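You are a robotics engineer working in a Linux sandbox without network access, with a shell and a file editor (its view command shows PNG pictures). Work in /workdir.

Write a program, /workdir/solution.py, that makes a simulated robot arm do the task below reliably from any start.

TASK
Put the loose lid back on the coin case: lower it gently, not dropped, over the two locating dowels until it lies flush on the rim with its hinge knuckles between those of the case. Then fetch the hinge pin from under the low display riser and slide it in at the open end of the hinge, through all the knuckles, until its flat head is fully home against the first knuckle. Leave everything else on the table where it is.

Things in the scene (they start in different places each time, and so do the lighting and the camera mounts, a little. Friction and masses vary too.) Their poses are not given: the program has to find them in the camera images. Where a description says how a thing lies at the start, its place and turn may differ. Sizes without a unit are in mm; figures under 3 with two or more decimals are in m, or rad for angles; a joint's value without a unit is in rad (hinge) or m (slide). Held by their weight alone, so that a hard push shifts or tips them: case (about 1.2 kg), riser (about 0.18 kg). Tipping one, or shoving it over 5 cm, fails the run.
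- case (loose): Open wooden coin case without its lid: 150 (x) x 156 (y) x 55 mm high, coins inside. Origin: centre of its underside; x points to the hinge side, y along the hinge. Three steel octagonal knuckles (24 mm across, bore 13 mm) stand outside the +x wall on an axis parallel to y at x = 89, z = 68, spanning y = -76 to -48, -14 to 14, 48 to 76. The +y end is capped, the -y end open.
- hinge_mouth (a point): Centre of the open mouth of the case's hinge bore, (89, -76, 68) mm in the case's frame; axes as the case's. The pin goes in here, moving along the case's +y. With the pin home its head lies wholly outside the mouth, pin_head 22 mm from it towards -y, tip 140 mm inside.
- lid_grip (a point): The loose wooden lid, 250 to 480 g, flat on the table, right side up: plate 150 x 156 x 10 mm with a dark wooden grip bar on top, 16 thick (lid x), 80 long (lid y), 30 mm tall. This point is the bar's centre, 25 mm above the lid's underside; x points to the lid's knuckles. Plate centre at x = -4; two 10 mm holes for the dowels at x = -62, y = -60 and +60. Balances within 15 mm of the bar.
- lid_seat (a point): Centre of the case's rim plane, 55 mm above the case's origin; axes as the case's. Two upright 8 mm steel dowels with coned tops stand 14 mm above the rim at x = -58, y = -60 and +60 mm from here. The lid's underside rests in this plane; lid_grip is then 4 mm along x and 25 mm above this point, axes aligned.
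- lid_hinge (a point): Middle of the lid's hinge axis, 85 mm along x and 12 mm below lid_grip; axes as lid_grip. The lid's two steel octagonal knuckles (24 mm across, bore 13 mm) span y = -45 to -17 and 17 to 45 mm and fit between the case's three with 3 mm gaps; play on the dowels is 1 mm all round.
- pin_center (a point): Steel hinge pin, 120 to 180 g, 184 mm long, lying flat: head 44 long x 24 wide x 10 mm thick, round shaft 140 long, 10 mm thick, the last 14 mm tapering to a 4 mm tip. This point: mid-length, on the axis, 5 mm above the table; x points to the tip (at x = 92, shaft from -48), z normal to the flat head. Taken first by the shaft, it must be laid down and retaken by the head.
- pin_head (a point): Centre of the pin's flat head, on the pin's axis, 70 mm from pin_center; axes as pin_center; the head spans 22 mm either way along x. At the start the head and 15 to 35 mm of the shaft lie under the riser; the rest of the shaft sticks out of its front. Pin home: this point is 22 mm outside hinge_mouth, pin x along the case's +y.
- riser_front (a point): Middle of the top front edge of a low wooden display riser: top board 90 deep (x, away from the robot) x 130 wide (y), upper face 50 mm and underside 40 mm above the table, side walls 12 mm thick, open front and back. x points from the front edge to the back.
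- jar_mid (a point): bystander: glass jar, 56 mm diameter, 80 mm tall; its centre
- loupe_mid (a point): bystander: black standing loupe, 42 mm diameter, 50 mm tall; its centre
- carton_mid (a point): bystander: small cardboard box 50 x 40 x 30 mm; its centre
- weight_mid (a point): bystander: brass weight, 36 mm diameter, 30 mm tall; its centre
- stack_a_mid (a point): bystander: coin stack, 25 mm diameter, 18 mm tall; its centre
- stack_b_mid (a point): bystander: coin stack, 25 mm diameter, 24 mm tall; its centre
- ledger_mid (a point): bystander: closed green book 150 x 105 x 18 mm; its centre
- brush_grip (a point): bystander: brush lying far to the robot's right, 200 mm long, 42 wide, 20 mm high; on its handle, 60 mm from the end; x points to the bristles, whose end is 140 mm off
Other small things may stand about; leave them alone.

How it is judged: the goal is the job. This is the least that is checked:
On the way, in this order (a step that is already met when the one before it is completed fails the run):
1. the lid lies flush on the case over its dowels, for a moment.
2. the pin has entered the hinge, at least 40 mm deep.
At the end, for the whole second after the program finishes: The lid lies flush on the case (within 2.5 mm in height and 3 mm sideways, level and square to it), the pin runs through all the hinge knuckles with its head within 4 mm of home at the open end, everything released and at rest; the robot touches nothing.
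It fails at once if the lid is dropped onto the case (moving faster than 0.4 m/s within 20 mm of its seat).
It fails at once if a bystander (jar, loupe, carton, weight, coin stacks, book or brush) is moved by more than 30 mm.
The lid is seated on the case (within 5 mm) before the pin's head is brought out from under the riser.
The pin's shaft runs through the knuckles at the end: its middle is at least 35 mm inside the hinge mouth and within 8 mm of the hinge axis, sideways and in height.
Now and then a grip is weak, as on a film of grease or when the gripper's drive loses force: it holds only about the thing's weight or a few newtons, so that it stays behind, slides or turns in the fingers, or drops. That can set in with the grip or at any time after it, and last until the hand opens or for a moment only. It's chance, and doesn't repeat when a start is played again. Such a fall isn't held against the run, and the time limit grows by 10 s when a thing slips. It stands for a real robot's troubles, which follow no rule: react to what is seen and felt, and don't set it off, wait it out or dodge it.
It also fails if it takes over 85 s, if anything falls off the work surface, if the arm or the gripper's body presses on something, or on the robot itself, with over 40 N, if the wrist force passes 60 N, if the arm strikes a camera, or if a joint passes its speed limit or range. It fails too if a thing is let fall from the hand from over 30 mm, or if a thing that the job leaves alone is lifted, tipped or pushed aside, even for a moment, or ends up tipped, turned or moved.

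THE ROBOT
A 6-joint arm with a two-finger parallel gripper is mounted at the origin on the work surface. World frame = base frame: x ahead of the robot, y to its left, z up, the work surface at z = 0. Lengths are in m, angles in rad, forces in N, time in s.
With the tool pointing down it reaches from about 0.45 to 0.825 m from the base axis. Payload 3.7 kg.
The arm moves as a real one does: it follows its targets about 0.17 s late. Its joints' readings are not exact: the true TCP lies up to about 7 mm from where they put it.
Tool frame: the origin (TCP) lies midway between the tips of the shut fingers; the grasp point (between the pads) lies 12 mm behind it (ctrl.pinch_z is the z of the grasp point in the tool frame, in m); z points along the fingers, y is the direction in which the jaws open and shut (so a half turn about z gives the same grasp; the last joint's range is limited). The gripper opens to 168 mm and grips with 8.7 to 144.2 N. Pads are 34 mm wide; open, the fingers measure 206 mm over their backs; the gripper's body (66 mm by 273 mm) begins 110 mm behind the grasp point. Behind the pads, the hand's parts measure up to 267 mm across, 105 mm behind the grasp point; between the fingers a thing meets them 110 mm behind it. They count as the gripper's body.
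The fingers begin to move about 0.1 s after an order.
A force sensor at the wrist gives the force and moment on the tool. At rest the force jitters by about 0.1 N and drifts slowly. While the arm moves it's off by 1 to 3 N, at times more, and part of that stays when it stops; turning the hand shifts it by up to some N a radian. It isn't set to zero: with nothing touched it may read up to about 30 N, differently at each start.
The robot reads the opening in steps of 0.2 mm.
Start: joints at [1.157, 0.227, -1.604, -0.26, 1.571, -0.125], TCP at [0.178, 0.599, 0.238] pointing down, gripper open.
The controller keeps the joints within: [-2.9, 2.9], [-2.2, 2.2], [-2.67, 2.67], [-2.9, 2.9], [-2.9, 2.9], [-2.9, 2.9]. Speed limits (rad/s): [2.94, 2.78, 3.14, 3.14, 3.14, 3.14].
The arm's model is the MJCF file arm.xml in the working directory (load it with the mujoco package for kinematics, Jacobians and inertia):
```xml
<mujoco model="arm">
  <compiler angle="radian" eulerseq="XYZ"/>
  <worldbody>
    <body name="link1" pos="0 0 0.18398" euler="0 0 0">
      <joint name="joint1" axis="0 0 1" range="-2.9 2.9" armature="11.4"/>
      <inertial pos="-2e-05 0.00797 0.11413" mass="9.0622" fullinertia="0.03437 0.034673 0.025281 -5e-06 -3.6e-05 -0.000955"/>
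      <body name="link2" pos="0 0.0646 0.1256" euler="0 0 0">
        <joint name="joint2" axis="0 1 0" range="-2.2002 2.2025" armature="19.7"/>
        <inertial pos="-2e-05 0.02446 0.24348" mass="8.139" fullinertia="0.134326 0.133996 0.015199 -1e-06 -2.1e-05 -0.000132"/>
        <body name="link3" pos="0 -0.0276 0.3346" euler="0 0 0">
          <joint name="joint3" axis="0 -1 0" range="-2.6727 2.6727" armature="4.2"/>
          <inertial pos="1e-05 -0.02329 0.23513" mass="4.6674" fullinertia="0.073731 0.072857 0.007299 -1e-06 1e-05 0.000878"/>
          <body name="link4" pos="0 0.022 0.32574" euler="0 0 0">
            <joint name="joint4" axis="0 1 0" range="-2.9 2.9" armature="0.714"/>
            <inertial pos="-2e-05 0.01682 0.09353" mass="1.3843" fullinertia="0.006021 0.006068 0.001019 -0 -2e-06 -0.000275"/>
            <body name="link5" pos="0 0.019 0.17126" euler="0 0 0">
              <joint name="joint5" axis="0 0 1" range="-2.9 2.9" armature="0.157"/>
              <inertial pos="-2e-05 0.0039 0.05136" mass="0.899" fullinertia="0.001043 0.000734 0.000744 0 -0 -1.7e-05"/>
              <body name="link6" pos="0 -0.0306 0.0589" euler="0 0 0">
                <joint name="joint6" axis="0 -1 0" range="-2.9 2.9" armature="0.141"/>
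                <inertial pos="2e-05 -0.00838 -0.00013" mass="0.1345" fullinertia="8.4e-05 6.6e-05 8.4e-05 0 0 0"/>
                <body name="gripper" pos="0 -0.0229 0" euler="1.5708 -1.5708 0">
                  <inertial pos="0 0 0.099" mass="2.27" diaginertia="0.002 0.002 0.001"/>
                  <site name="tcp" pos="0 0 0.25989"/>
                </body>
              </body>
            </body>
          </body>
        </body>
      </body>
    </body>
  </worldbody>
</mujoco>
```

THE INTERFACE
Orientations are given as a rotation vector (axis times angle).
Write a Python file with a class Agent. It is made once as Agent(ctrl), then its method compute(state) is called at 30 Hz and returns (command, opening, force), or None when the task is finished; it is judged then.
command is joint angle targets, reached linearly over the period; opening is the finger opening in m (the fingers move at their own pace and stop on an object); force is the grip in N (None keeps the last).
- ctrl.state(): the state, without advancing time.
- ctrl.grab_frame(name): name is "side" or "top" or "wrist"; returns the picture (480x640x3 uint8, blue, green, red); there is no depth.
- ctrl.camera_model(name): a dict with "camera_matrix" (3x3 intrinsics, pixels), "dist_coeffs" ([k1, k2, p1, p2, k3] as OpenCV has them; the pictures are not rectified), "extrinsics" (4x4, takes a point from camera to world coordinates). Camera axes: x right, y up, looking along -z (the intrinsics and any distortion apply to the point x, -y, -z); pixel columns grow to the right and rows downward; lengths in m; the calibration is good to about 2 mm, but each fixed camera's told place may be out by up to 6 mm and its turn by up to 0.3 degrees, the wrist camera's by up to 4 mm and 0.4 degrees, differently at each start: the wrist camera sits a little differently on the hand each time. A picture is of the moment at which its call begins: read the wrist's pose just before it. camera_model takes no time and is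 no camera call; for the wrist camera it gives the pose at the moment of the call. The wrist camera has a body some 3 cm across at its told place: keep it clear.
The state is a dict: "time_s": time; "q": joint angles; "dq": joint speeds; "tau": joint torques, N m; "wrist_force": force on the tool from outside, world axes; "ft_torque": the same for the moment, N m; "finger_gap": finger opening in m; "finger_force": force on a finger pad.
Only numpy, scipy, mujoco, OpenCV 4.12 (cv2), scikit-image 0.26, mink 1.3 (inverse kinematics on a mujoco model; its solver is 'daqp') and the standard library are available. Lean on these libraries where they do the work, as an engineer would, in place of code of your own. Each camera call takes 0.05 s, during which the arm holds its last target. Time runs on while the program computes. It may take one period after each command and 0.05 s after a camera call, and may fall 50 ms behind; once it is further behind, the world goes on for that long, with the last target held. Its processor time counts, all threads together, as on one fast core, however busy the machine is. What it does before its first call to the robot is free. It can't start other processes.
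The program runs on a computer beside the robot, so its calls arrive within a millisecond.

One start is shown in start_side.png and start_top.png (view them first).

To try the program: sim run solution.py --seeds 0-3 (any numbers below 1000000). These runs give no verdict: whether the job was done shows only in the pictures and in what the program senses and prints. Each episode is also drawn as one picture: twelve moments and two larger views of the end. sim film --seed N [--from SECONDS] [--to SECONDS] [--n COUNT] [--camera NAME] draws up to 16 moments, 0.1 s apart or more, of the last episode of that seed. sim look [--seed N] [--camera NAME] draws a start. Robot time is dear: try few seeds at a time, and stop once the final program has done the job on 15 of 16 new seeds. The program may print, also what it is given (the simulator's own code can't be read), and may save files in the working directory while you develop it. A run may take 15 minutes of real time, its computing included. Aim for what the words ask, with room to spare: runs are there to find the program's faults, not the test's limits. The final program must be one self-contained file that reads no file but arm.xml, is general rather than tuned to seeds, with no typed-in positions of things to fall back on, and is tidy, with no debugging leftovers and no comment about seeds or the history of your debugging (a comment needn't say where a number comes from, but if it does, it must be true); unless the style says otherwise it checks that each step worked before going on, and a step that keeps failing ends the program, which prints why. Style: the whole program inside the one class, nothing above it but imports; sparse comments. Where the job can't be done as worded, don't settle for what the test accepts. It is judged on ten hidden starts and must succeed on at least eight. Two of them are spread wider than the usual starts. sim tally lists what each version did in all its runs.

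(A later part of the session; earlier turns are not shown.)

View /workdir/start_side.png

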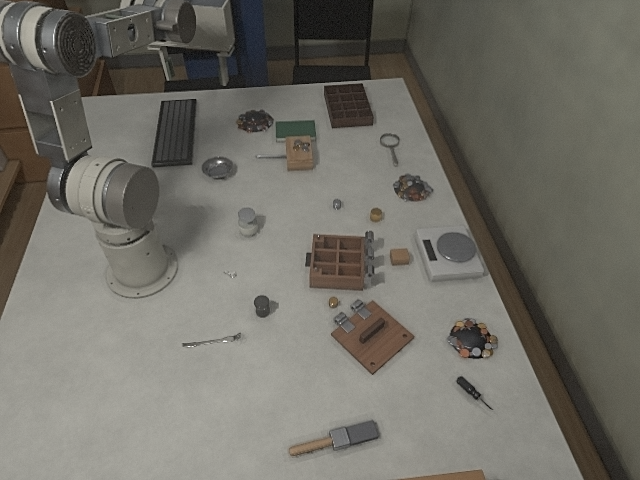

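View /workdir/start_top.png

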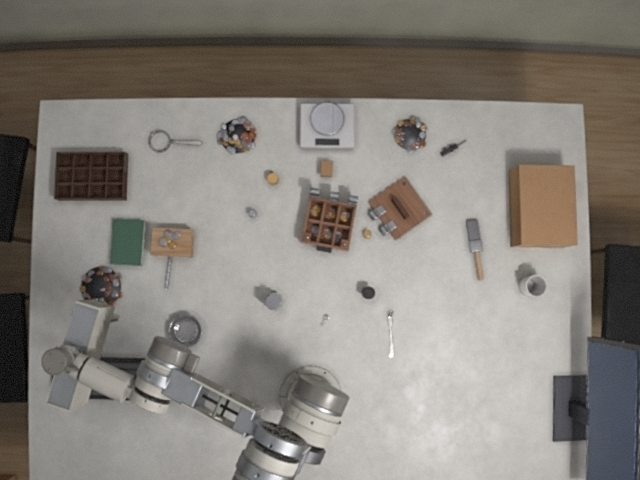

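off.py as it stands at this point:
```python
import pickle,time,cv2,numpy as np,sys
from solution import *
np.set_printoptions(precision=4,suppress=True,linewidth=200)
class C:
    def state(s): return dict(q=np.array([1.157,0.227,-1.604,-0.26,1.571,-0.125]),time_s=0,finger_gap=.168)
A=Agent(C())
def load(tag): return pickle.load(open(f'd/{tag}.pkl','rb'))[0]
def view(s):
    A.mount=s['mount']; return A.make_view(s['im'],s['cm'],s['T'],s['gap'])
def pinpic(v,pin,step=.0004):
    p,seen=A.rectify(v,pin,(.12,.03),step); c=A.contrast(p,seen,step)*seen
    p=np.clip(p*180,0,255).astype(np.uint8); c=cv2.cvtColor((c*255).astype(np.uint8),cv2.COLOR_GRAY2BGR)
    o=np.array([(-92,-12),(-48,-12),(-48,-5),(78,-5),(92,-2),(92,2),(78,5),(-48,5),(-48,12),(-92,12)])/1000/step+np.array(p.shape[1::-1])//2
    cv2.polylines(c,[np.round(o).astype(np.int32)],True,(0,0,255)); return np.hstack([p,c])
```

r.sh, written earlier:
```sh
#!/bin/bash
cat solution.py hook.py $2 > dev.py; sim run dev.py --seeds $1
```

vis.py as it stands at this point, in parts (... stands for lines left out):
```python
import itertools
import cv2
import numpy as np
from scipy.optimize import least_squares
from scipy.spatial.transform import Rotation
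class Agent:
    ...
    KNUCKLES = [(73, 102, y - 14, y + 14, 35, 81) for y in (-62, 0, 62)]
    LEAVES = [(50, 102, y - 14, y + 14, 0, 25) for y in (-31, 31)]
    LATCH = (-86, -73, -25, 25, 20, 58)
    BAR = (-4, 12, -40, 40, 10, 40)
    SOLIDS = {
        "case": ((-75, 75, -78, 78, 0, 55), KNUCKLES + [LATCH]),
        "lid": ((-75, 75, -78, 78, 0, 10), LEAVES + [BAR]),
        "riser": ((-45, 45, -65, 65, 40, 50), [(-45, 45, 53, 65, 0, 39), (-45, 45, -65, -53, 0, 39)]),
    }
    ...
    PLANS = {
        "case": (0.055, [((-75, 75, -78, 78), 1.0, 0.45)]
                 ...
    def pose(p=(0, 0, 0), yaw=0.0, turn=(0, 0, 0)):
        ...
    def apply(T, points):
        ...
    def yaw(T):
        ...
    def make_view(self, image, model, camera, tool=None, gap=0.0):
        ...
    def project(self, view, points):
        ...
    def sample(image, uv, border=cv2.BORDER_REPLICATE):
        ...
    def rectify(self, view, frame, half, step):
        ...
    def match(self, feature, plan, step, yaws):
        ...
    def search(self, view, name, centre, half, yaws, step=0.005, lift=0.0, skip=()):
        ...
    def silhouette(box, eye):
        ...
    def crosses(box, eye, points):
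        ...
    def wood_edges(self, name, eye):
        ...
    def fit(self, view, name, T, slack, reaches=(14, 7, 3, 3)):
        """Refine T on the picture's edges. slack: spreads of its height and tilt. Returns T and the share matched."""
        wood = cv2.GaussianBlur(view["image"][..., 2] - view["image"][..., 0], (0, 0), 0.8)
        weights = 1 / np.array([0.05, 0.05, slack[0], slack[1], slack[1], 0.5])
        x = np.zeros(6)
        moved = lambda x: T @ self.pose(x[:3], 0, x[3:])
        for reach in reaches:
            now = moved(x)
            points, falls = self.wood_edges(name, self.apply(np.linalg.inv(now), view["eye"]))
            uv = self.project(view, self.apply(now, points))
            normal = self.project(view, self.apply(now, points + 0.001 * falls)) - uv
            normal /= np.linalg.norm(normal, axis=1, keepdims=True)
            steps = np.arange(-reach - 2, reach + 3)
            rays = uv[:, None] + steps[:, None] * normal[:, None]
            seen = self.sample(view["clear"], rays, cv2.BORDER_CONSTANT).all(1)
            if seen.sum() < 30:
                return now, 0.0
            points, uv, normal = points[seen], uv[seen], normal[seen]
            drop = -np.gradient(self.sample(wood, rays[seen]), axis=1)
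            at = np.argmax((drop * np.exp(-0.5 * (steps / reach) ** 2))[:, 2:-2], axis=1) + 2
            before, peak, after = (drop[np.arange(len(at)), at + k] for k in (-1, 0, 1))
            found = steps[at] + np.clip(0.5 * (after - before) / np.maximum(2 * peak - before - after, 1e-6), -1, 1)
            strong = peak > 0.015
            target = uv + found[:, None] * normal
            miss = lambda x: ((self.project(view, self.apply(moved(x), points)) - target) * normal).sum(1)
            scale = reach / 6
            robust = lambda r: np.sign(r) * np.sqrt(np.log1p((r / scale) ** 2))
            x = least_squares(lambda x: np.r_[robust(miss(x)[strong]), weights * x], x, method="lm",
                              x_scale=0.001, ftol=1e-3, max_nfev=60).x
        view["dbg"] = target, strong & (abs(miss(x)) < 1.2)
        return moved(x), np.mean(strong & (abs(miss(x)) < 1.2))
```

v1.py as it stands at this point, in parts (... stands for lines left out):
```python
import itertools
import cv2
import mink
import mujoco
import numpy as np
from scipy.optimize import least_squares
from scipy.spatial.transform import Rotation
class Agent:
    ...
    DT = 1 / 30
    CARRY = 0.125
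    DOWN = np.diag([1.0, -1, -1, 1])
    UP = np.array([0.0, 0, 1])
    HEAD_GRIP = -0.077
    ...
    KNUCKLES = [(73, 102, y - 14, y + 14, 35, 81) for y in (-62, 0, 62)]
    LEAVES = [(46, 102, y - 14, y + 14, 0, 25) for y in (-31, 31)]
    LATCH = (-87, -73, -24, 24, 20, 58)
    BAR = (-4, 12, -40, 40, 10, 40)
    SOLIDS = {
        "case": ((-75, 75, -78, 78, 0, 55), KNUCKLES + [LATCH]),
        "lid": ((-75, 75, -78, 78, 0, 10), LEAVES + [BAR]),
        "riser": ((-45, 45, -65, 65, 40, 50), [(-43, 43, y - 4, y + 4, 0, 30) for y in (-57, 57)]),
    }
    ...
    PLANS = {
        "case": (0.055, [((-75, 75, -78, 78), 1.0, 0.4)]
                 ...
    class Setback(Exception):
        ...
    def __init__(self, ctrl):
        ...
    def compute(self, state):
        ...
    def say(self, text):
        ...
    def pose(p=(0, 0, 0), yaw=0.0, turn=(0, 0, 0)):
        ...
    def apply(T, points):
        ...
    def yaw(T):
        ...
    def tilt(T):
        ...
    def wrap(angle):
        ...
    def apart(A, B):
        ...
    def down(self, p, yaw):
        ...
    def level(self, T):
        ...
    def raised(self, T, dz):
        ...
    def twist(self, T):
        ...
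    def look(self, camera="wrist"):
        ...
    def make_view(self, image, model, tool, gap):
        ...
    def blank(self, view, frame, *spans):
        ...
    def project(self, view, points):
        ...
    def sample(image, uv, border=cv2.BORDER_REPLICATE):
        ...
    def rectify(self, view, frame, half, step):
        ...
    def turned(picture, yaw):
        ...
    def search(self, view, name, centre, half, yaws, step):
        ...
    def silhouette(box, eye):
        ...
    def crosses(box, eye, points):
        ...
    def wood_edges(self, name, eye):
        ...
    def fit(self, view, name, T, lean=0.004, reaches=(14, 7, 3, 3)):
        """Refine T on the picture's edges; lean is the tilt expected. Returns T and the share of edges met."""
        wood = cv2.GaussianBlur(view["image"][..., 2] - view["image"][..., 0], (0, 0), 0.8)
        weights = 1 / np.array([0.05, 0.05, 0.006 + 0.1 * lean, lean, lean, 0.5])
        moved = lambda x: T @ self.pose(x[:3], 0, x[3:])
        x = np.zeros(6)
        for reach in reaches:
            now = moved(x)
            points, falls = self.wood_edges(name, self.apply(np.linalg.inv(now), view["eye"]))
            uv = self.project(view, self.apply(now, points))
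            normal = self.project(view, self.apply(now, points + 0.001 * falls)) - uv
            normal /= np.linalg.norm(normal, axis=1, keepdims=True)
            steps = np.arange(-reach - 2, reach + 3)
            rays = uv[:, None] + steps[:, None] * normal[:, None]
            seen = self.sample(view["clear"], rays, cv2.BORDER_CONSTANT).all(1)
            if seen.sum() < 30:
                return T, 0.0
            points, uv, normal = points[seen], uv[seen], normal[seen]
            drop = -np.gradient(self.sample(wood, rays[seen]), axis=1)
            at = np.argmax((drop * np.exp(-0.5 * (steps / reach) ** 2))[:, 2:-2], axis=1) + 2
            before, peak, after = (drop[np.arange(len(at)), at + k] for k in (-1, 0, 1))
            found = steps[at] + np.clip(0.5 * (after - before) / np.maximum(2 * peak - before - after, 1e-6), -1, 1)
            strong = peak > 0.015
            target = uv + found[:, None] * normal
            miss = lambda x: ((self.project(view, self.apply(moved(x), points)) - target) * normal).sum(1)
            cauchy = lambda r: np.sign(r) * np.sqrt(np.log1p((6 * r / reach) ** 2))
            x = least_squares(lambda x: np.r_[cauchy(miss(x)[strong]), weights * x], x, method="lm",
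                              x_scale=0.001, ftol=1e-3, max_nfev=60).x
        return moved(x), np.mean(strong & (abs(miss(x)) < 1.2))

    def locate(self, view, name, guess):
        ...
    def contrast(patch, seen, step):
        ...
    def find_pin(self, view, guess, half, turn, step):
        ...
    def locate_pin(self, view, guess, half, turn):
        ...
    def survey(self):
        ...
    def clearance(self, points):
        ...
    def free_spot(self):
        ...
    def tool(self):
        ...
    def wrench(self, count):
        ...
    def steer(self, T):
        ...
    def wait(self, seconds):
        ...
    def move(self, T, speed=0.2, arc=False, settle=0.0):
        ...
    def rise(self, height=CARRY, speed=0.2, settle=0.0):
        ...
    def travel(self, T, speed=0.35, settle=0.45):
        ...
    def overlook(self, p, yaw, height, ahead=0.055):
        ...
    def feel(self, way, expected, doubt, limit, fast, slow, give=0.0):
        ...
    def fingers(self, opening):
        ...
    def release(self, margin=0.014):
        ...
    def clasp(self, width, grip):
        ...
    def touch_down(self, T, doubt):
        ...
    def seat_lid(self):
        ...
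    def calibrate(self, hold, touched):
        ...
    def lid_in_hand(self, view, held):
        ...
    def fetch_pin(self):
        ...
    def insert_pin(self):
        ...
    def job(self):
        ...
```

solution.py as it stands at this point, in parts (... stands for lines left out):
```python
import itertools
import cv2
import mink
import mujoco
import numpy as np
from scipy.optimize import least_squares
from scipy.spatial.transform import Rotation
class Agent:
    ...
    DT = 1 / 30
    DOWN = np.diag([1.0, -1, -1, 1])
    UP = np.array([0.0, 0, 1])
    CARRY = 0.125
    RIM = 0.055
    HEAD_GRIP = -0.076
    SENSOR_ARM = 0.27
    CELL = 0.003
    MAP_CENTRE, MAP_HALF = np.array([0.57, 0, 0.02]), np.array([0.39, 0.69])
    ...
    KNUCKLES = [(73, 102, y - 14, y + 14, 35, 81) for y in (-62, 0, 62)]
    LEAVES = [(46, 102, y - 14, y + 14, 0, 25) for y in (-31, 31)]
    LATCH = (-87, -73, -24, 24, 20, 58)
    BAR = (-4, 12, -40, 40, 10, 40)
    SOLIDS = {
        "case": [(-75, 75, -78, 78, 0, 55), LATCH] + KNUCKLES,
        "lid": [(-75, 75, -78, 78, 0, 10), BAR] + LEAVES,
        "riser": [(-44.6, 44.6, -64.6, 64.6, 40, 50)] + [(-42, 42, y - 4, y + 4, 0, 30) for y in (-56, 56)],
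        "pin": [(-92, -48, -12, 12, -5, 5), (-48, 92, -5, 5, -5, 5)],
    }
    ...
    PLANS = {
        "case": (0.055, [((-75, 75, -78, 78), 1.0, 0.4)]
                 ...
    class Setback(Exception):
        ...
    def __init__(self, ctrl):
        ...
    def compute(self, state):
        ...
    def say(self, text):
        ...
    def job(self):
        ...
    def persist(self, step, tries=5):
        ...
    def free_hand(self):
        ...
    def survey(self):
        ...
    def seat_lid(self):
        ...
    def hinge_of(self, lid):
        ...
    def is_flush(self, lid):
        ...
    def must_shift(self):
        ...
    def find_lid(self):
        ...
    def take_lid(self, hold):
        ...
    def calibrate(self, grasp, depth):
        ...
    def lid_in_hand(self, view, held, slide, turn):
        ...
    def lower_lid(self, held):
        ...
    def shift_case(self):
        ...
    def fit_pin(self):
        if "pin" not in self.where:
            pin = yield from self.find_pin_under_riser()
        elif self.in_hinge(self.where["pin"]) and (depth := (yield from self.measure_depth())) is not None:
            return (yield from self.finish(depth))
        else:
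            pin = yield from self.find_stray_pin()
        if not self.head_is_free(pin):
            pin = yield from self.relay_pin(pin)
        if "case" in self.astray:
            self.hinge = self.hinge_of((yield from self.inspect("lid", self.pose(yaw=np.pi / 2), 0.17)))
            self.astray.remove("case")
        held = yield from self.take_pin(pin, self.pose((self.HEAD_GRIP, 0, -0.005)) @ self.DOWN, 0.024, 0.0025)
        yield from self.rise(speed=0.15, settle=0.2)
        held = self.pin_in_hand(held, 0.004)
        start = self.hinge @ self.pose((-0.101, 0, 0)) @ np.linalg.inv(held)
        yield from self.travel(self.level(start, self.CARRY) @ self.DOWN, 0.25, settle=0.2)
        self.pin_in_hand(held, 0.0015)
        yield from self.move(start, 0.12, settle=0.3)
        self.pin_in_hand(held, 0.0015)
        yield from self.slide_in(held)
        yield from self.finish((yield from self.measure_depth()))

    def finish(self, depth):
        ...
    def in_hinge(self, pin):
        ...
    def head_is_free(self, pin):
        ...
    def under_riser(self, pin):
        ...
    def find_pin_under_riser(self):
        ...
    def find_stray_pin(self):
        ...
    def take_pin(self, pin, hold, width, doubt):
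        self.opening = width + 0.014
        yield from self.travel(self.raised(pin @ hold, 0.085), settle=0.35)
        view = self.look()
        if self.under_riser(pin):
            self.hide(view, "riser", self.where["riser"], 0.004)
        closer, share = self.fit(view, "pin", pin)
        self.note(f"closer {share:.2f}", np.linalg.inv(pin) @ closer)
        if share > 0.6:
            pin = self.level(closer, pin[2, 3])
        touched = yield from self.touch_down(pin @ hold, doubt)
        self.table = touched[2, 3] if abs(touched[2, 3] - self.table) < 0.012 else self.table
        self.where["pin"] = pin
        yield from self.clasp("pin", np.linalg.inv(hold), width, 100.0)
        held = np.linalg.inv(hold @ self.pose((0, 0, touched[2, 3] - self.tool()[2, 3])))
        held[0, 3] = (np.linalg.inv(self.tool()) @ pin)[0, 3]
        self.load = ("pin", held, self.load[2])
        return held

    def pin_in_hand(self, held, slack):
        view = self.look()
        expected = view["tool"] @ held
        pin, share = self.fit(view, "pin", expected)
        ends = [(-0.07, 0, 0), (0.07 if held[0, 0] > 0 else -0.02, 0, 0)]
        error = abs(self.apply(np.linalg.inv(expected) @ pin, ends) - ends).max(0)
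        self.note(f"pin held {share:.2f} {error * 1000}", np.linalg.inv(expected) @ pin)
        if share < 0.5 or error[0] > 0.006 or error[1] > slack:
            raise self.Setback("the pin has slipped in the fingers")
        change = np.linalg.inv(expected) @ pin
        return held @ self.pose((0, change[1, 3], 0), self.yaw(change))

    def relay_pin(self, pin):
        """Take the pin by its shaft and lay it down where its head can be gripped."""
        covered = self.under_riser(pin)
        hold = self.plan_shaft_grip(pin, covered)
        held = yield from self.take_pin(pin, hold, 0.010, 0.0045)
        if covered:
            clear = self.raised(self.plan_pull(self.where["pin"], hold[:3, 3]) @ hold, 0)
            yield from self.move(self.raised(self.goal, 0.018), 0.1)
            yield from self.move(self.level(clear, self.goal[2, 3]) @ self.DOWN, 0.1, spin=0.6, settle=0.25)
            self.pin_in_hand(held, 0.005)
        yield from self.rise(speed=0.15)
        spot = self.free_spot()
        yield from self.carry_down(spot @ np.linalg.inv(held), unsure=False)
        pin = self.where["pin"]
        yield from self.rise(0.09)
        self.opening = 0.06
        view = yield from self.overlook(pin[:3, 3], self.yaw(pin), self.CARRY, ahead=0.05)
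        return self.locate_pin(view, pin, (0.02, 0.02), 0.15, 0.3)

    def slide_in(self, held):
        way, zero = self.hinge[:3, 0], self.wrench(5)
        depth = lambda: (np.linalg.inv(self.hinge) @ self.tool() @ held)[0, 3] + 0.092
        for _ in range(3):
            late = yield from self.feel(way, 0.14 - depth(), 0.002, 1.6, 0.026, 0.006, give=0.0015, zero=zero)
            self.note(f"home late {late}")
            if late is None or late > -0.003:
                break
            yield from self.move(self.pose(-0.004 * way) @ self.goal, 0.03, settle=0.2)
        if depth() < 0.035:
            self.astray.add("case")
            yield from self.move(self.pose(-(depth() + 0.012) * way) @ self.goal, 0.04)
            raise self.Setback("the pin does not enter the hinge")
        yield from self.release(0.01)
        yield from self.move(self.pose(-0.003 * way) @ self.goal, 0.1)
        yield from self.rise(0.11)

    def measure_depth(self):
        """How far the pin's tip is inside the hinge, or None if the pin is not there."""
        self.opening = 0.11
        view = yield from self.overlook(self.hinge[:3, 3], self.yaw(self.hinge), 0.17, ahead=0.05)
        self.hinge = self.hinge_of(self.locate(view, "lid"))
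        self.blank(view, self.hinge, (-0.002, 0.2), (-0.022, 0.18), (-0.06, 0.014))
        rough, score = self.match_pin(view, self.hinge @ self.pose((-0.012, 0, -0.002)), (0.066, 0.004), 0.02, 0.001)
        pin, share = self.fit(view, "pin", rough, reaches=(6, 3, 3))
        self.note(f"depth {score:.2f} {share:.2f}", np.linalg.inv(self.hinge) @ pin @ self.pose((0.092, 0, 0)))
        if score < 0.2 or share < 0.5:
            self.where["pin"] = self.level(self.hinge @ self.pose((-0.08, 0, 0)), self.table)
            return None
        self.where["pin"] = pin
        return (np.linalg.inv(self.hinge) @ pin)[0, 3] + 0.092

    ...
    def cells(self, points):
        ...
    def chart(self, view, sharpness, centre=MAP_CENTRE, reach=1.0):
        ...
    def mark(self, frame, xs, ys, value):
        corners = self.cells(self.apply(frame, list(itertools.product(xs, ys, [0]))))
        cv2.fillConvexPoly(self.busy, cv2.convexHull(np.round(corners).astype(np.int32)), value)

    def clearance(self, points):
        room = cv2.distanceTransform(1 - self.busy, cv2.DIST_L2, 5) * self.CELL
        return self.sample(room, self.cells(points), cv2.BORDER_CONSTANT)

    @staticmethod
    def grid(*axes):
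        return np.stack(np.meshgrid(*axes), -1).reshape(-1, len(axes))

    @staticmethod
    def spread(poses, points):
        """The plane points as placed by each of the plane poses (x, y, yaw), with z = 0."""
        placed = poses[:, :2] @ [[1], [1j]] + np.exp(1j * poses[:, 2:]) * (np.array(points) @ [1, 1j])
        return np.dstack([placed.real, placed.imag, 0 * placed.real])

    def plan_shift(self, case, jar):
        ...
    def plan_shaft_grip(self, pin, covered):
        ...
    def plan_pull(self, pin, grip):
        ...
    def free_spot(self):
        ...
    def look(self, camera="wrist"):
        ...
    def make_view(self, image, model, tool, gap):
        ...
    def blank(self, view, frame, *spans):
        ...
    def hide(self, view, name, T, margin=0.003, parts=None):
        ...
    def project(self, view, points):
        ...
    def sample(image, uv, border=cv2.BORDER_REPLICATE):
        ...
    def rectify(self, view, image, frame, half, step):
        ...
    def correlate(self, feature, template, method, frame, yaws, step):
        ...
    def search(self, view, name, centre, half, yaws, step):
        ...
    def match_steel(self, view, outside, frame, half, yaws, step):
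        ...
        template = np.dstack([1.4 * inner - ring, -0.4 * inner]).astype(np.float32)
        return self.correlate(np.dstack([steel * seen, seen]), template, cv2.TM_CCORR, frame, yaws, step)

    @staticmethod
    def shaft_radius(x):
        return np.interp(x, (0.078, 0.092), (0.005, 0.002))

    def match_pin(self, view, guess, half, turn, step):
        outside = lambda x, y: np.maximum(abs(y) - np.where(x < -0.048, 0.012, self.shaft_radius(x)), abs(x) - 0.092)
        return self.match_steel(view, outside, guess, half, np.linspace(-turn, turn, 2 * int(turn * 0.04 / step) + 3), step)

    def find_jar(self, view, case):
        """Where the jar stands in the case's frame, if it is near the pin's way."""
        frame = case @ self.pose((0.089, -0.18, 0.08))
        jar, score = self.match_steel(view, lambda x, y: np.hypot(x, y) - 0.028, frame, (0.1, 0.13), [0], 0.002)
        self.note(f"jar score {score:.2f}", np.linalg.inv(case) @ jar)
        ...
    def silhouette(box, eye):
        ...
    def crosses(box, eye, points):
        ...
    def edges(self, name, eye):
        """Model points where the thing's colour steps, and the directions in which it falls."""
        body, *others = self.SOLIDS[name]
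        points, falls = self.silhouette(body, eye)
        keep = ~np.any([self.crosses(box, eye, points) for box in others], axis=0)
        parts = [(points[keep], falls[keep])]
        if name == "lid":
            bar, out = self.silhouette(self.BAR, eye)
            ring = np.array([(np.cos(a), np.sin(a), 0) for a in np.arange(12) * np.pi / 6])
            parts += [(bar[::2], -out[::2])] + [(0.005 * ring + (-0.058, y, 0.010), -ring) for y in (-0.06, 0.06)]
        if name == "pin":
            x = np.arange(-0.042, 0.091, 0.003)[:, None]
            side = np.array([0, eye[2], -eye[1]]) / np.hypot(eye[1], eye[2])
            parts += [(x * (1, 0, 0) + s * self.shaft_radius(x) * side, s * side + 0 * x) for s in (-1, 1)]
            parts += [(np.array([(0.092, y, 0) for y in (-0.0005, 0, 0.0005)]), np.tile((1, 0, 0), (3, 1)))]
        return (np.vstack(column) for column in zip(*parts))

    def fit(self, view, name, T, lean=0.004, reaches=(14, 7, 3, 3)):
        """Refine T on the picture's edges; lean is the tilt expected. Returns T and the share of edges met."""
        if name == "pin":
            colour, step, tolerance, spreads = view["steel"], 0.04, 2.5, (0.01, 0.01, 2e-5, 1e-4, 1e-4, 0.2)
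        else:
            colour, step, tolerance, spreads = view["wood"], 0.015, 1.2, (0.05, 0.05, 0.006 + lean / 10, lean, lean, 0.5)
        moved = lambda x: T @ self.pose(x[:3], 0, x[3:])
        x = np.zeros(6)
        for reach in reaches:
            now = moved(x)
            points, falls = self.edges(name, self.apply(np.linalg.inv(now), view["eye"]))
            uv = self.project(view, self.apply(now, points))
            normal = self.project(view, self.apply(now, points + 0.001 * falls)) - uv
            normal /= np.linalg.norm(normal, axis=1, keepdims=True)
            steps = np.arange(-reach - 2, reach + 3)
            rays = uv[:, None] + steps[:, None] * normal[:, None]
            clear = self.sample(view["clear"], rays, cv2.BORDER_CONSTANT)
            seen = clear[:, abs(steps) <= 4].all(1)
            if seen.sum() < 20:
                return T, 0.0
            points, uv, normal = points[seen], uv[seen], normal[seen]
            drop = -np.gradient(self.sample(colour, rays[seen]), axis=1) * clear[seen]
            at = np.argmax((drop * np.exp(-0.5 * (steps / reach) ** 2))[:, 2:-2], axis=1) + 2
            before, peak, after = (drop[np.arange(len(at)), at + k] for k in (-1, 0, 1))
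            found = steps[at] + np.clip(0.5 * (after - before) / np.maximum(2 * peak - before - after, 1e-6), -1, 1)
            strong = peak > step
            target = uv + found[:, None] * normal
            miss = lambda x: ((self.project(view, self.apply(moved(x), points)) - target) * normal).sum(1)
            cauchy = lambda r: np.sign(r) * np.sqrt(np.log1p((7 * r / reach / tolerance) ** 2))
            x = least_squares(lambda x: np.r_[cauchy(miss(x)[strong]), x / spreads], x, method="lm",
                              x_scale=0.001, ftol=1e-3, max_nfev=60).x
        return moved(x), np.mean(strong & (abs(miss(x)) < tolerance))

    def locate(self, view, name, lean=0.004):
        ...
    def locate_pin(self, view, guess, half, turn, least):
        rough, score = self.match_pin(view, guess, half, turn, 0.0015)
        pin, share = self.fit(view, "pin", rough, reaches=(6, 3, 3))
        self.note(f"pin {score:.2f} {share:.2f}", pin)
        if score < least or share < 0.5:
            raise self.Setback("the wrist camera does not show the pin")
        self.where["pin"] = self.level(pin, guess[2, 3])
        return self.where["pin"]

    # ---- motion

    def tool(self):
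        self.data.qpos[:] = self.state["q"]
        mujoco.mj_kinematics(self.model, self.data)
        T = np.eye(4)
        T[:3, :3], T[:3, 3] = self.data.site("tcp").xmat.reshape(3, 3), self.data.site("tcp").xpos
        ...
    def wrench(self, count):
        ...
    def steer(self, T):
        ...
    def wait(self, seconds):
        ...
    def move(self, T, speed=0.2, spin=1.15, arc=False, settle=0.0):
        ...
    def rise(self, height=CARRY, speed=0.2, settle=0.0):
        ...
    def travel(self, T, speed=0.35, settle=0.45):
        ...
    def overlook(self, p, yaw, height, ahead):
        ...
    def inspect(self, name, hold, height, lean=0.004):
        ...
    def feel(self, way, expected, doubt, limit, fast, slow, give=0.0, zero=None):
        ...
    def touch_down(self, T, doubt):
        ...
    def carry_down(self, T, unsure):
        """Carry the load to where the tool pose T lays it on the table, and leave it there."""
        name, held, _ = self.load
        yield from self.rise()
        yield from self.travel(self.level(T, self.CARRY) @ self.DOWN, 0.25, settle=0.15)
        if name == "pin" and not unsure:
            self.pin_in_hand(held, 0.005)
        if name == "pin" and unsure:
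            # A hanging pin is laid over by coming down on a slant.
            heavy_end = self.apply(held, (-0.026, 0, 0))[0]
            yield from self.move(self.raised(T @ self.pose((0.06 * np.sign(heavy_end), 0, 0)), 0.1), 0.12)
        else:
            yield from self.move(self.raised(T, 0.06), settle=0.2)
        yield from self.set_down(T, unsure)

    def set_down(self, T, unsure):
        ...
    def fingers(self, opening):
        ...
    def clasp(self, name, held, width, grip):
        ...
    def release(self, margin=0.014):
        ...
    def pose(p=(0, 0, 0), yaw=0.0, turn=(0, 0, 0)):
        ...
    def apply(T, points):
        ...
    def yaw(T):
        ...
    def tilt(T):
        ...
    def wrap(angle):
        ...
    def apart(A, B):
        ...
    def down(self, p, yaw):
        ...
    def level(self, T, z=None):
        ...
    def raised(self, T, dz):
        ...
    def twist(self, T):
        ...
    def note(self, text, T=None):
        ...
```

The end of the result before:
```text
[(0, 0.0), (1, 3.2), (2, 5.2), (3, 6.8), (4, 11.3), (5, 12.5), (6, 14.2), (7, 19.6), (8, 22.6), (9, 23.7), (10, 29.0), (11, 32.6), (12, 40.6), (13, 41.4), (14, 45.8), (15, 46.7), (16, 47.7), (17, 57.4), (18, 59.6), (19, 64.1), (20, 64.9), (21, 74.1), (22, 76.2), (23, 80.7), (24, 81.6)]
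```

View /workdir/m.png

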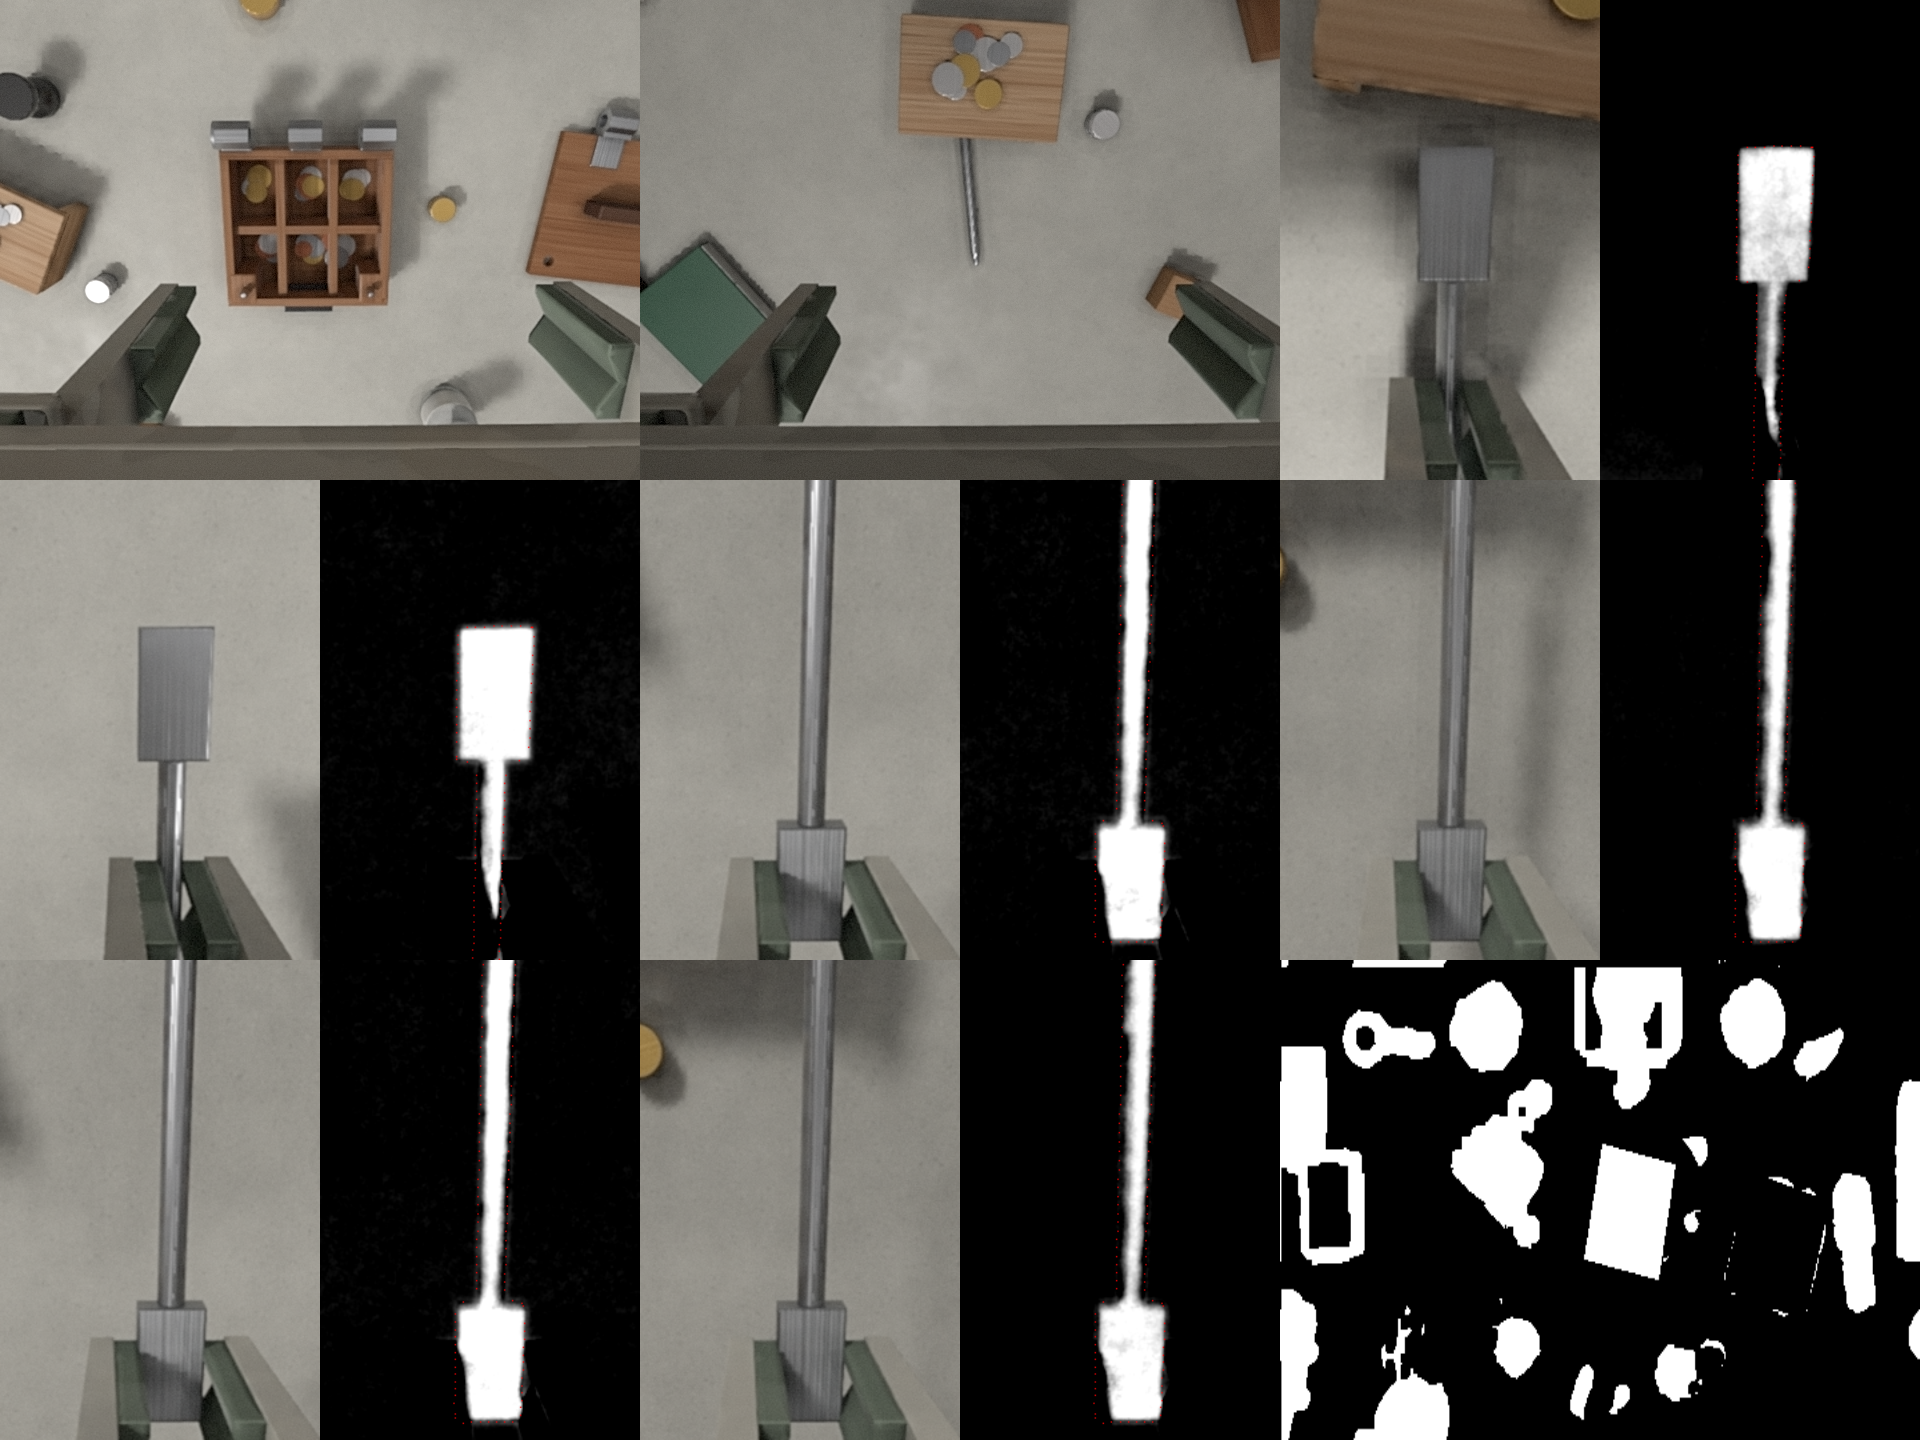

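```bash
cd /workdir; python - <<'E'
s=open('solution.py').read()
def rep(a,b):
    global s
    assert a in s,a
    s=s.replace(a,b)
def between(a,b,new):
    global s
    i=s.index(a); j=s.index(b,i); s=s[:i]+new+s[j:]
between("    def pin_in_hand(","    def relay_pin(",'''    def pin_in_hand(self, held):
        view = self.look()
        expected = view["tool"] @ held
        pin, score = self.match_pin(view, expected, (0.008, 0.008), 0.06, 0.001)
        in_view = self.apply(np.linalg.inv(held), (0.07, 0, 0)) * (1, 0, 0)
        error = self.apply(np.linalg.inv(expected) @ pin, in_view) - in_view
        self.note(f"pin held {score:.2f} {error * 1000}", np.linalg.inv(expected) @ pin)
        if score < 0.12 or abs(error[1]) > 0.0025 or (held[0, 0] < 0 and abs(error[0]) > 0.004):
            raise self.Setback("the pin has slipped in the fingers")

''')
rep("self.pin_in_hand(held, 0.005)","self.pin_in_hand(held)")
rep("""        yield from self.rise(speed=0.15, settle=0.2)
        held = self.pin_in_hand(held, 0.004)
""","""        yield from self.rise(speed=0.15)
""")
rep("self.pin_in_hand(held, 0.0015)","self.pin_in_hand(held)")
rep("""        closer, share = self.fit(view, "pin", pin)
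        self.note(f"closer {share:.2f}", np.linalg.inv(pin) @ closer)
        if share > 0.6:
            pin = self.level(closer, pin[2, 3])
""","""        closer, score = self.match_pin(view, pin, (0.008, 0.008), 0.03, 0.0008)
        self.note(f"closer {score:.2f}", np.linalg.inv(pin) @ closer)
        if score > 0.1:
            pin = closer
""")
between("        rough, score = self.match_pin(view, self.hinge @","            self.where[\"pin\"] = self.level(self.hinge",'''        pin, score = self.match_pin(view, self.hinge @ self.pose((-0.012, 0, -0.002)), (0.066, 0.004), 0.0, 0.0005)
        self.note(f"depth {score:.2f}", np.linalg.inv(self.hinge) @ pin @ self.pose((0.092, 0, 0)))
        if score < 0.15:
''')
rep("np.linspace(-turn, turn, 2 * int(turn * 0.04 / step) + 3), step)","np.linspace(-turn, turn, 2 * int(np.ceil(turn * 0.05 / step)) + 1), step)")
between("        if name == \"pin\":\n            x = np.arange(-0.042","        return (np.vstack(column)","")
between("        if name == \"pin\":\n            colour,","        moved = lambda x: T @","        spreads = (0.05, 0.05, 0.006 + lean / 10, lean, lean, 0.5)\n")
rep("self.sample(colour, rays[seen])",'self.sample(view["wood"], rays[seen])')
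rep("peak > step","peak > 0.015"); rep("(7 * r / reach / tolerance)","(6 * r / reach)"); rep("< tolerance))","< 1.2))")
between("        rough, score = self.match_pin(view, guess, half, turn, 0.0015)","    # ---- motion",'''        pin, score = self.match_pin(view, guess, half, turn, 0.0015)
        self.note(f"pin {score:.2f}", pin)
        if score < least:
            raise self.Setback("the wrist camera does not show the pin")
        self.where["pin"] = pin
        return pin

''')
between("    @staticmethod\n    def shaft_radius","        return self.match_steel(view, outside, guess",'''    def match_pin(self, view, guess, half, turn, step):
        width = lambda x: np.where(x < -0.048, 0.012, np.interp(x, (0.078, 0.092), (0.005, 0.002)))
        outside = lambda x, y: np.maximum(abs(y) - width(x), abs(x) - 0.092)
''')
rep("""        depth = lambda: (np.linalg.inv(self.hinge) @ self.tool() @ held)[0, 3] + 0.092
""","""        tip = lambda: self.apply(np.linalg.inv(self.hinge) @ self.tool() @ held, (0.092, 0, 0))
""")
rep("0.14 - depth(),","0.14 - tip()[0],")
rep("        if depth() < 0.035:","        self.note(f\"tip {tip() * 1000}\")\n        if tip()[0] < 0.035 or abs(tip()[2]) > 0.007:")
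rep("-(depth() + 0.012)","-(tip()[0] + 0.012)")
open('solution.py','w').write(s)
E
python - <<'E'
from off import *
S=load('5342')
for i,s in enumerate(S):
    if s['load'] and s['load'][0]=='pin':
        A.look=lambda: view(s); t=time.time()
        try: A.pin_in_hand(s['load'][1])
        except Exception as e: print(e)
        print(i,time.time()-t)
E
./r.sh 1
```

```text
  0.0 s     pin held 0.37 [1. 1. 0.]  [1. 1. 0.] [0. 0. 0.]
10 0.036544084548950195
  0.0 s     pin held 0.45 [0. 1. 0.]  [0. 1. 0.] [ 0.  0. -0.]
11 0.02990269660949707
  0.0 s     pin held 0.41 [ 1. -0. -0.]  [ 1. -0.  0.] [0. 0. 0.]
14 0.029124975204467773
  0.0 s     pin held 0.37 [ 1. -0.  0.]  [1. 0. 0.] [-0.  0. -0.]
15 0.02912592887878418
  0.0 s     pin held 0.36 [ 1. -1. -0.]  [ 1. -1.  0.] [ 0.  0. -0.]
16 0.029204607009887695
  0.0 s     pin held 0.41 [ 1. -0. -0.]  [ 1. -0.  0.] [-0.  0. -0.]
19 0.029280900955200195
  0.0 s     pin held 0.33 [ 1. -1. -0.]  [ 1. -1.  0.] [-0.  0. -0.]
20 0.029760360717773438
  0.0 s     pin held 0.39 [-1.  0. -0.]  [-1.  0.  0.] [-0.  0.  0.]
23 0.029778242111206055
  0.0 s     pin held 0.36 [ 1. -1.  0.]  [ 1. -1.  0.] [0. 0. 0.]
24 0.030817747116088867
seed 1: ran (31.47 s, 0.47 s of it while the program computed)
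  peaks (forces smoothed over 0.04 s; joint_speed as a share of its limit): {'wrist_N': 9.97, 'joint_speed': 0.66}
  printed:
    TAG 0282
      0.0 s     top lid 0.90  [ 475. -470.    0.] [ 0.  0. 40.]
      0.0 s     top case 0.81  [570. 120.   0.] [ 0.  0. 12.]
      0.0 s     top riser 0.75  [535. 390.   0.] [ 0.  0. 21.]
      2.9 s     case 0.86  [571.5 105.8  -6. ] [-0.01  0.18  9.71]
      2.9 s     jar score 0.00  [ 189. -306.   80.] [0. 0. 0.]
      2.9 s     flush [-55. -55. -55.]  [ 476.5 -484.2   -6. ] [ 0.  0. 40.]
      5.0 s     case 1.00  [576.6 106.   -4.8] [-0.12  0.24  9.71]
      7.3 s     lid 0.91  [ 476.8 -481.    -5. ] [ 0.39 -0.03 37.92]
     11.2 s     touch late -0.001166399772566995
     11.7 s     gap 0.0158
     11.7 s     mount  [ 0.   2.2 -0.4] [0.   0.   0.16]
     12.9 s     held 0.89  [-0.1  0.2 -0.7] [0.53 0.26 0.03]
     16.1 s     held 0.69  [ 0.   0.1 -0.2] [ 0.54  0.27 -0.02]
     16.1 s     hover 1.00  [0.  0.3 0.6] [ 0.   -0.01  0.06]
     19.9 s     seat late -0.0018497771926405046
     21.7 s     lid 0.91  [574.9 104.6  51.6] [0.09 0.09 9.51]
     21.7 s     flush [0.9861 0.9861 0.9861]  [574.9 104.6  51.6] [0.   0.   9.51]
     25.2 s     lid 0.91  [576.1 101.5  51.4] [-0.18 -0.04  9.51]
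     25.2 s  the lid is seated
     27.5 s     riser 1.00  [538.8 369.5  -4.9] [ 0.07  0.02 20.33]
     27.5 s     pin -0.02  [485.1 344.8   0.1] [   0.      0.   -167.86]
     27.5 s  trying again: the wrist camera does not show the pin
     28.2 s     riser 1.00  [538.9 369.6  -4.8] [ 0.06  0.02 20.33]
     28.2 s     pin -0.02  [485.1 344.9   0.2] [   0.      0.   -167.85]
     28.2 s  trying again: the wrist camera does not show the pin
     28.8 s     riser 1.00  [538.8 369.6  -4.9] [ 0.04  0.02 20.34]
     28.8 s     pin -0.02  [485.6 343.4   0.1] [   0.      0.   -169.48]
     28.8 s  trying again: the wrist camera does not show the pin
     29.4 s     riser 1.00  [538.8 369.6  -4.9] [ 0.07  0.04 20.32]
     29.4 s     pin -0.02  [485.1 344.9   0.1] [   0.      0.   -167.86]
     29.4 s  trying again: the wrist camera does not show the pin
     30.1 s     riser 1.00  [538.8 369.6  -4.8] [ 0.03  0.04 20.33]
     30.1 s     pin -0.02  [485.1 344.8   0.2] [   0.      0.   -167.85]
     30.1 s  giving up: the wrist camera does not show the pin
seed 1 drawn, picture: /workdir/pics/film_6_1.png
1 run
```

```bash
cd /workdir; python - <<'E'
from off import *
S=load('0282'); o=[]
for i in (6,7,9):
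    s=S[i]; v=view(s); I=cv2.GaussianBlur(v['image'],(0,0),.8); b,g,r=cv2.split(I); blue=(b-(g+r)/2)/(I.mean(2)+.02)
    f=lambda x: cv2.cvtColor(np.clip(x*255,0,255).astype(np.uint8),cv2.COLOR_GRAY2BGR)
    o.append(np.hstack([s['im'],f(.3+blue*5),f(v['steel'])]))
    print(np.median(s['im'][:250,:100].reshape(-1,3),0))
print((blue[200,290:370:2]*1000).astype(int)); print(s['im'][200,290:370:2].T)
cv2.imwrite('m.png',np.vstack(o))
E
```

View /workdir/m.png

```text
[156. 158. 163.]
[151. 153. 156.]
[140. 142. 144.]
[-3 -4 -3 -1 -3 -5 -4 -3 -3 -3 -3 -3 -2 -3 -2 -3 -4 -2 -2 -5 -4 -2 -4  0  9 22 25 24 23 11  2  0 -4 -4 -3 -4 -4 -2 -4 -4]
[[154 158 158 156 152 155 155 158 157 157 156 155 153 152 150 151 152 151 151 148 150 150 138 127 107  97 147 140 103  85 100 128 143 148 149 146 149 149 149 150]
 [156 160 160 157 153 157 157 160 159 159 158 157 155 154 152 152 153 153 152 150 152 152 140 128 107  96 146 139 102  85 100 129 145 150 150 148 150 150 151 152]
 [158 162 162 160 156 160 159 162 161 161 160 159 157 156 154 155 156 155 155 153 155 154 142 130 108  96 145 139 102  86 102 131 147 152 153 151 153 153 153 155]]
```

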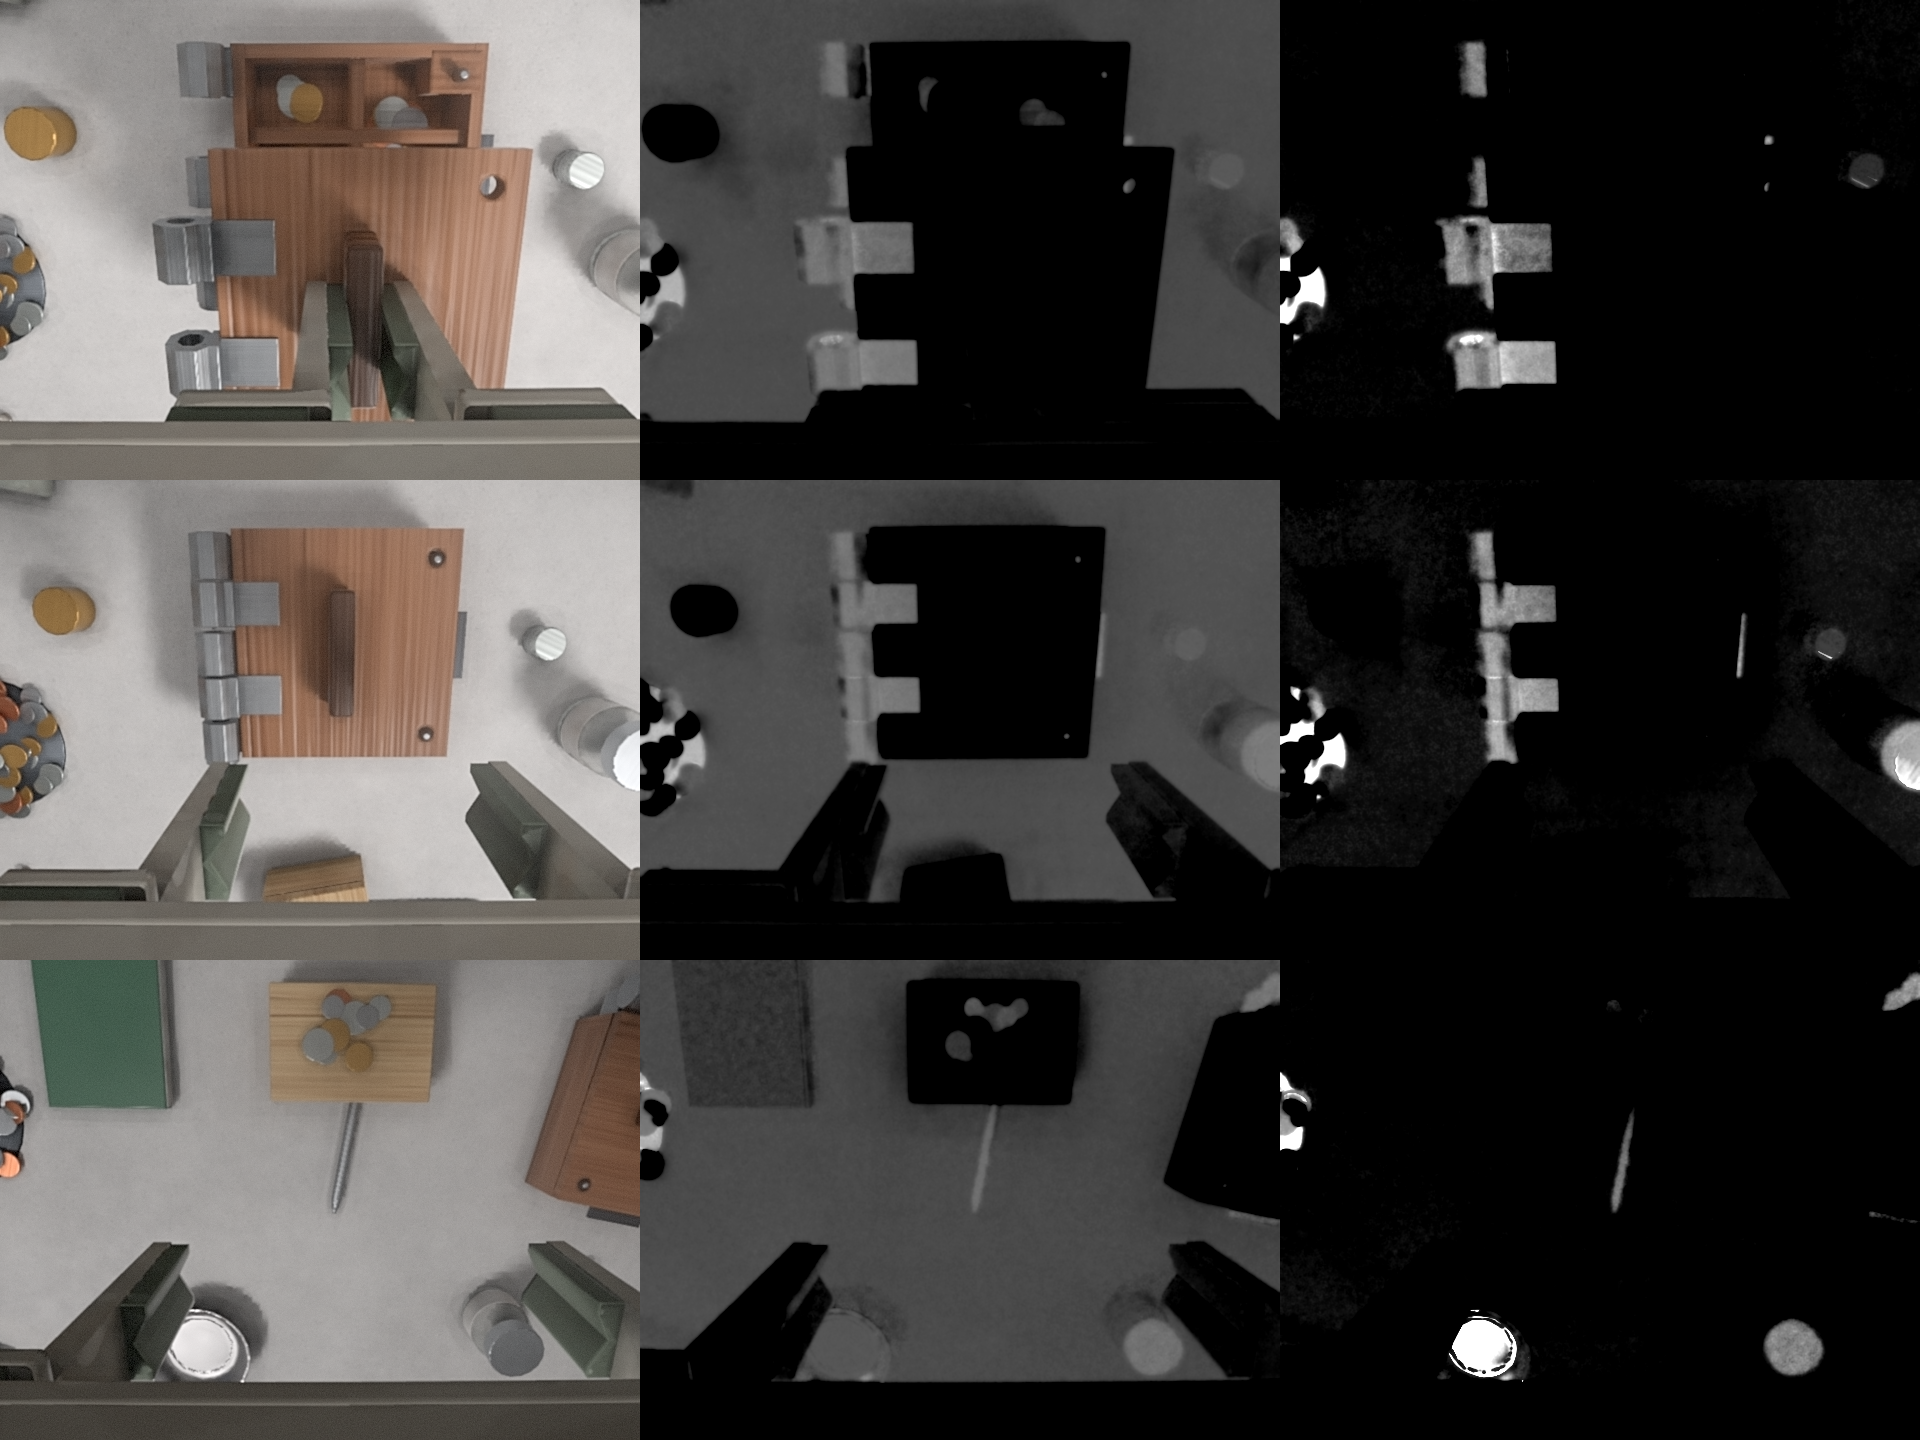

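```bash
cd /workdir; cat > t5.py <<'E'
from off import *
cm=pickle.load(open('d/p1.pkl','rb'))[0][0]['cm']; R=[]
for k,i in enumerate(list(range(1,7))+list(range(8,132))):
    im=cv2.imread(f'pics/look_{i}.png'); A.mount=np.eye(4); v=A.make_view(im,cm,None,0)
    g=cv2.cvtColor(im,cv2.COLOR_BGR2GRAY)[80:160,280:370]
    c=cv2.HoughCircles(g,cv2.HOUGH_GRADIENT,1,100,param1=40,param2=8,minRadius=15,maxRadius=20)
    if c is None: continue
    x,y=(c[0,0,:2]+[280,80]).astype(int); b,gr,r=np.median(v['image'][y-6:y+7,x-6:x+7].reshape(-1,3),0); l=(b+gr+r)/3
    R.append((k,(b-(gr+r)/2)/l,(r-gr)/l,l))
R=np.array(R); R=R[R[:,3]<1.0]; print(len(R)); print(np.percentile(R[:,1:3],[0,5,25,50,75,95,100],axis=0).T); m=np.hypot(R[:,1],R[:,2]); print(np.c_[R,m][np.argsort(m)][:14]); print(R[:3])
E
python t5.py
```

```text
103
[[ 0.0077  0.0154  0.0328  0.0508  0.0707  0.092   0.1027]
 [-0.0716 -0.0474 -0.0268 -0.0159 -0.0037  0.0159  0.0308]]
[[ 32.       0.0114  -0.0054   0.6577   0.0127]
 [ 30.       0.0135  -0.0036   0.6897   0.0139]
 [ 15.       0.0151  -0.0058   0.9961   0.0162]
 [  2.       0.0195   0.0016   0.617    0.0195]
 [114.       0.0197  -0.005    0.828    0.0204]
 [ 50.       0.0168  -0.0136   0.79     0.0216]
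 [121.       0.0184  -0.0119   0.9879   0.0219]
 [ 55.       0.0171  -0.016    0.7388   0.0234]
 [ 49.       0.0197  -0.0159   0.795    0.0253]
 [ 31.       0.0184   0.0177   0.9442   0.0255]
 [124.       0.0254   0.0034   0.8429   0.0256]
 [ 72.       0.0152  -0.0235   0.8149   0.028 ]
 [103.       0.0282   0.001    0.6326   0.0282]
 [  6.       0.0229   0.0171   0.6679   0.0286]]
[[ 0.      0.0708 -0.021   0.7379]
 [ 1.      0.0372 -0.0243  0.6946]
 [ 2.      0.0195  0.0016  0.617 ]]
```

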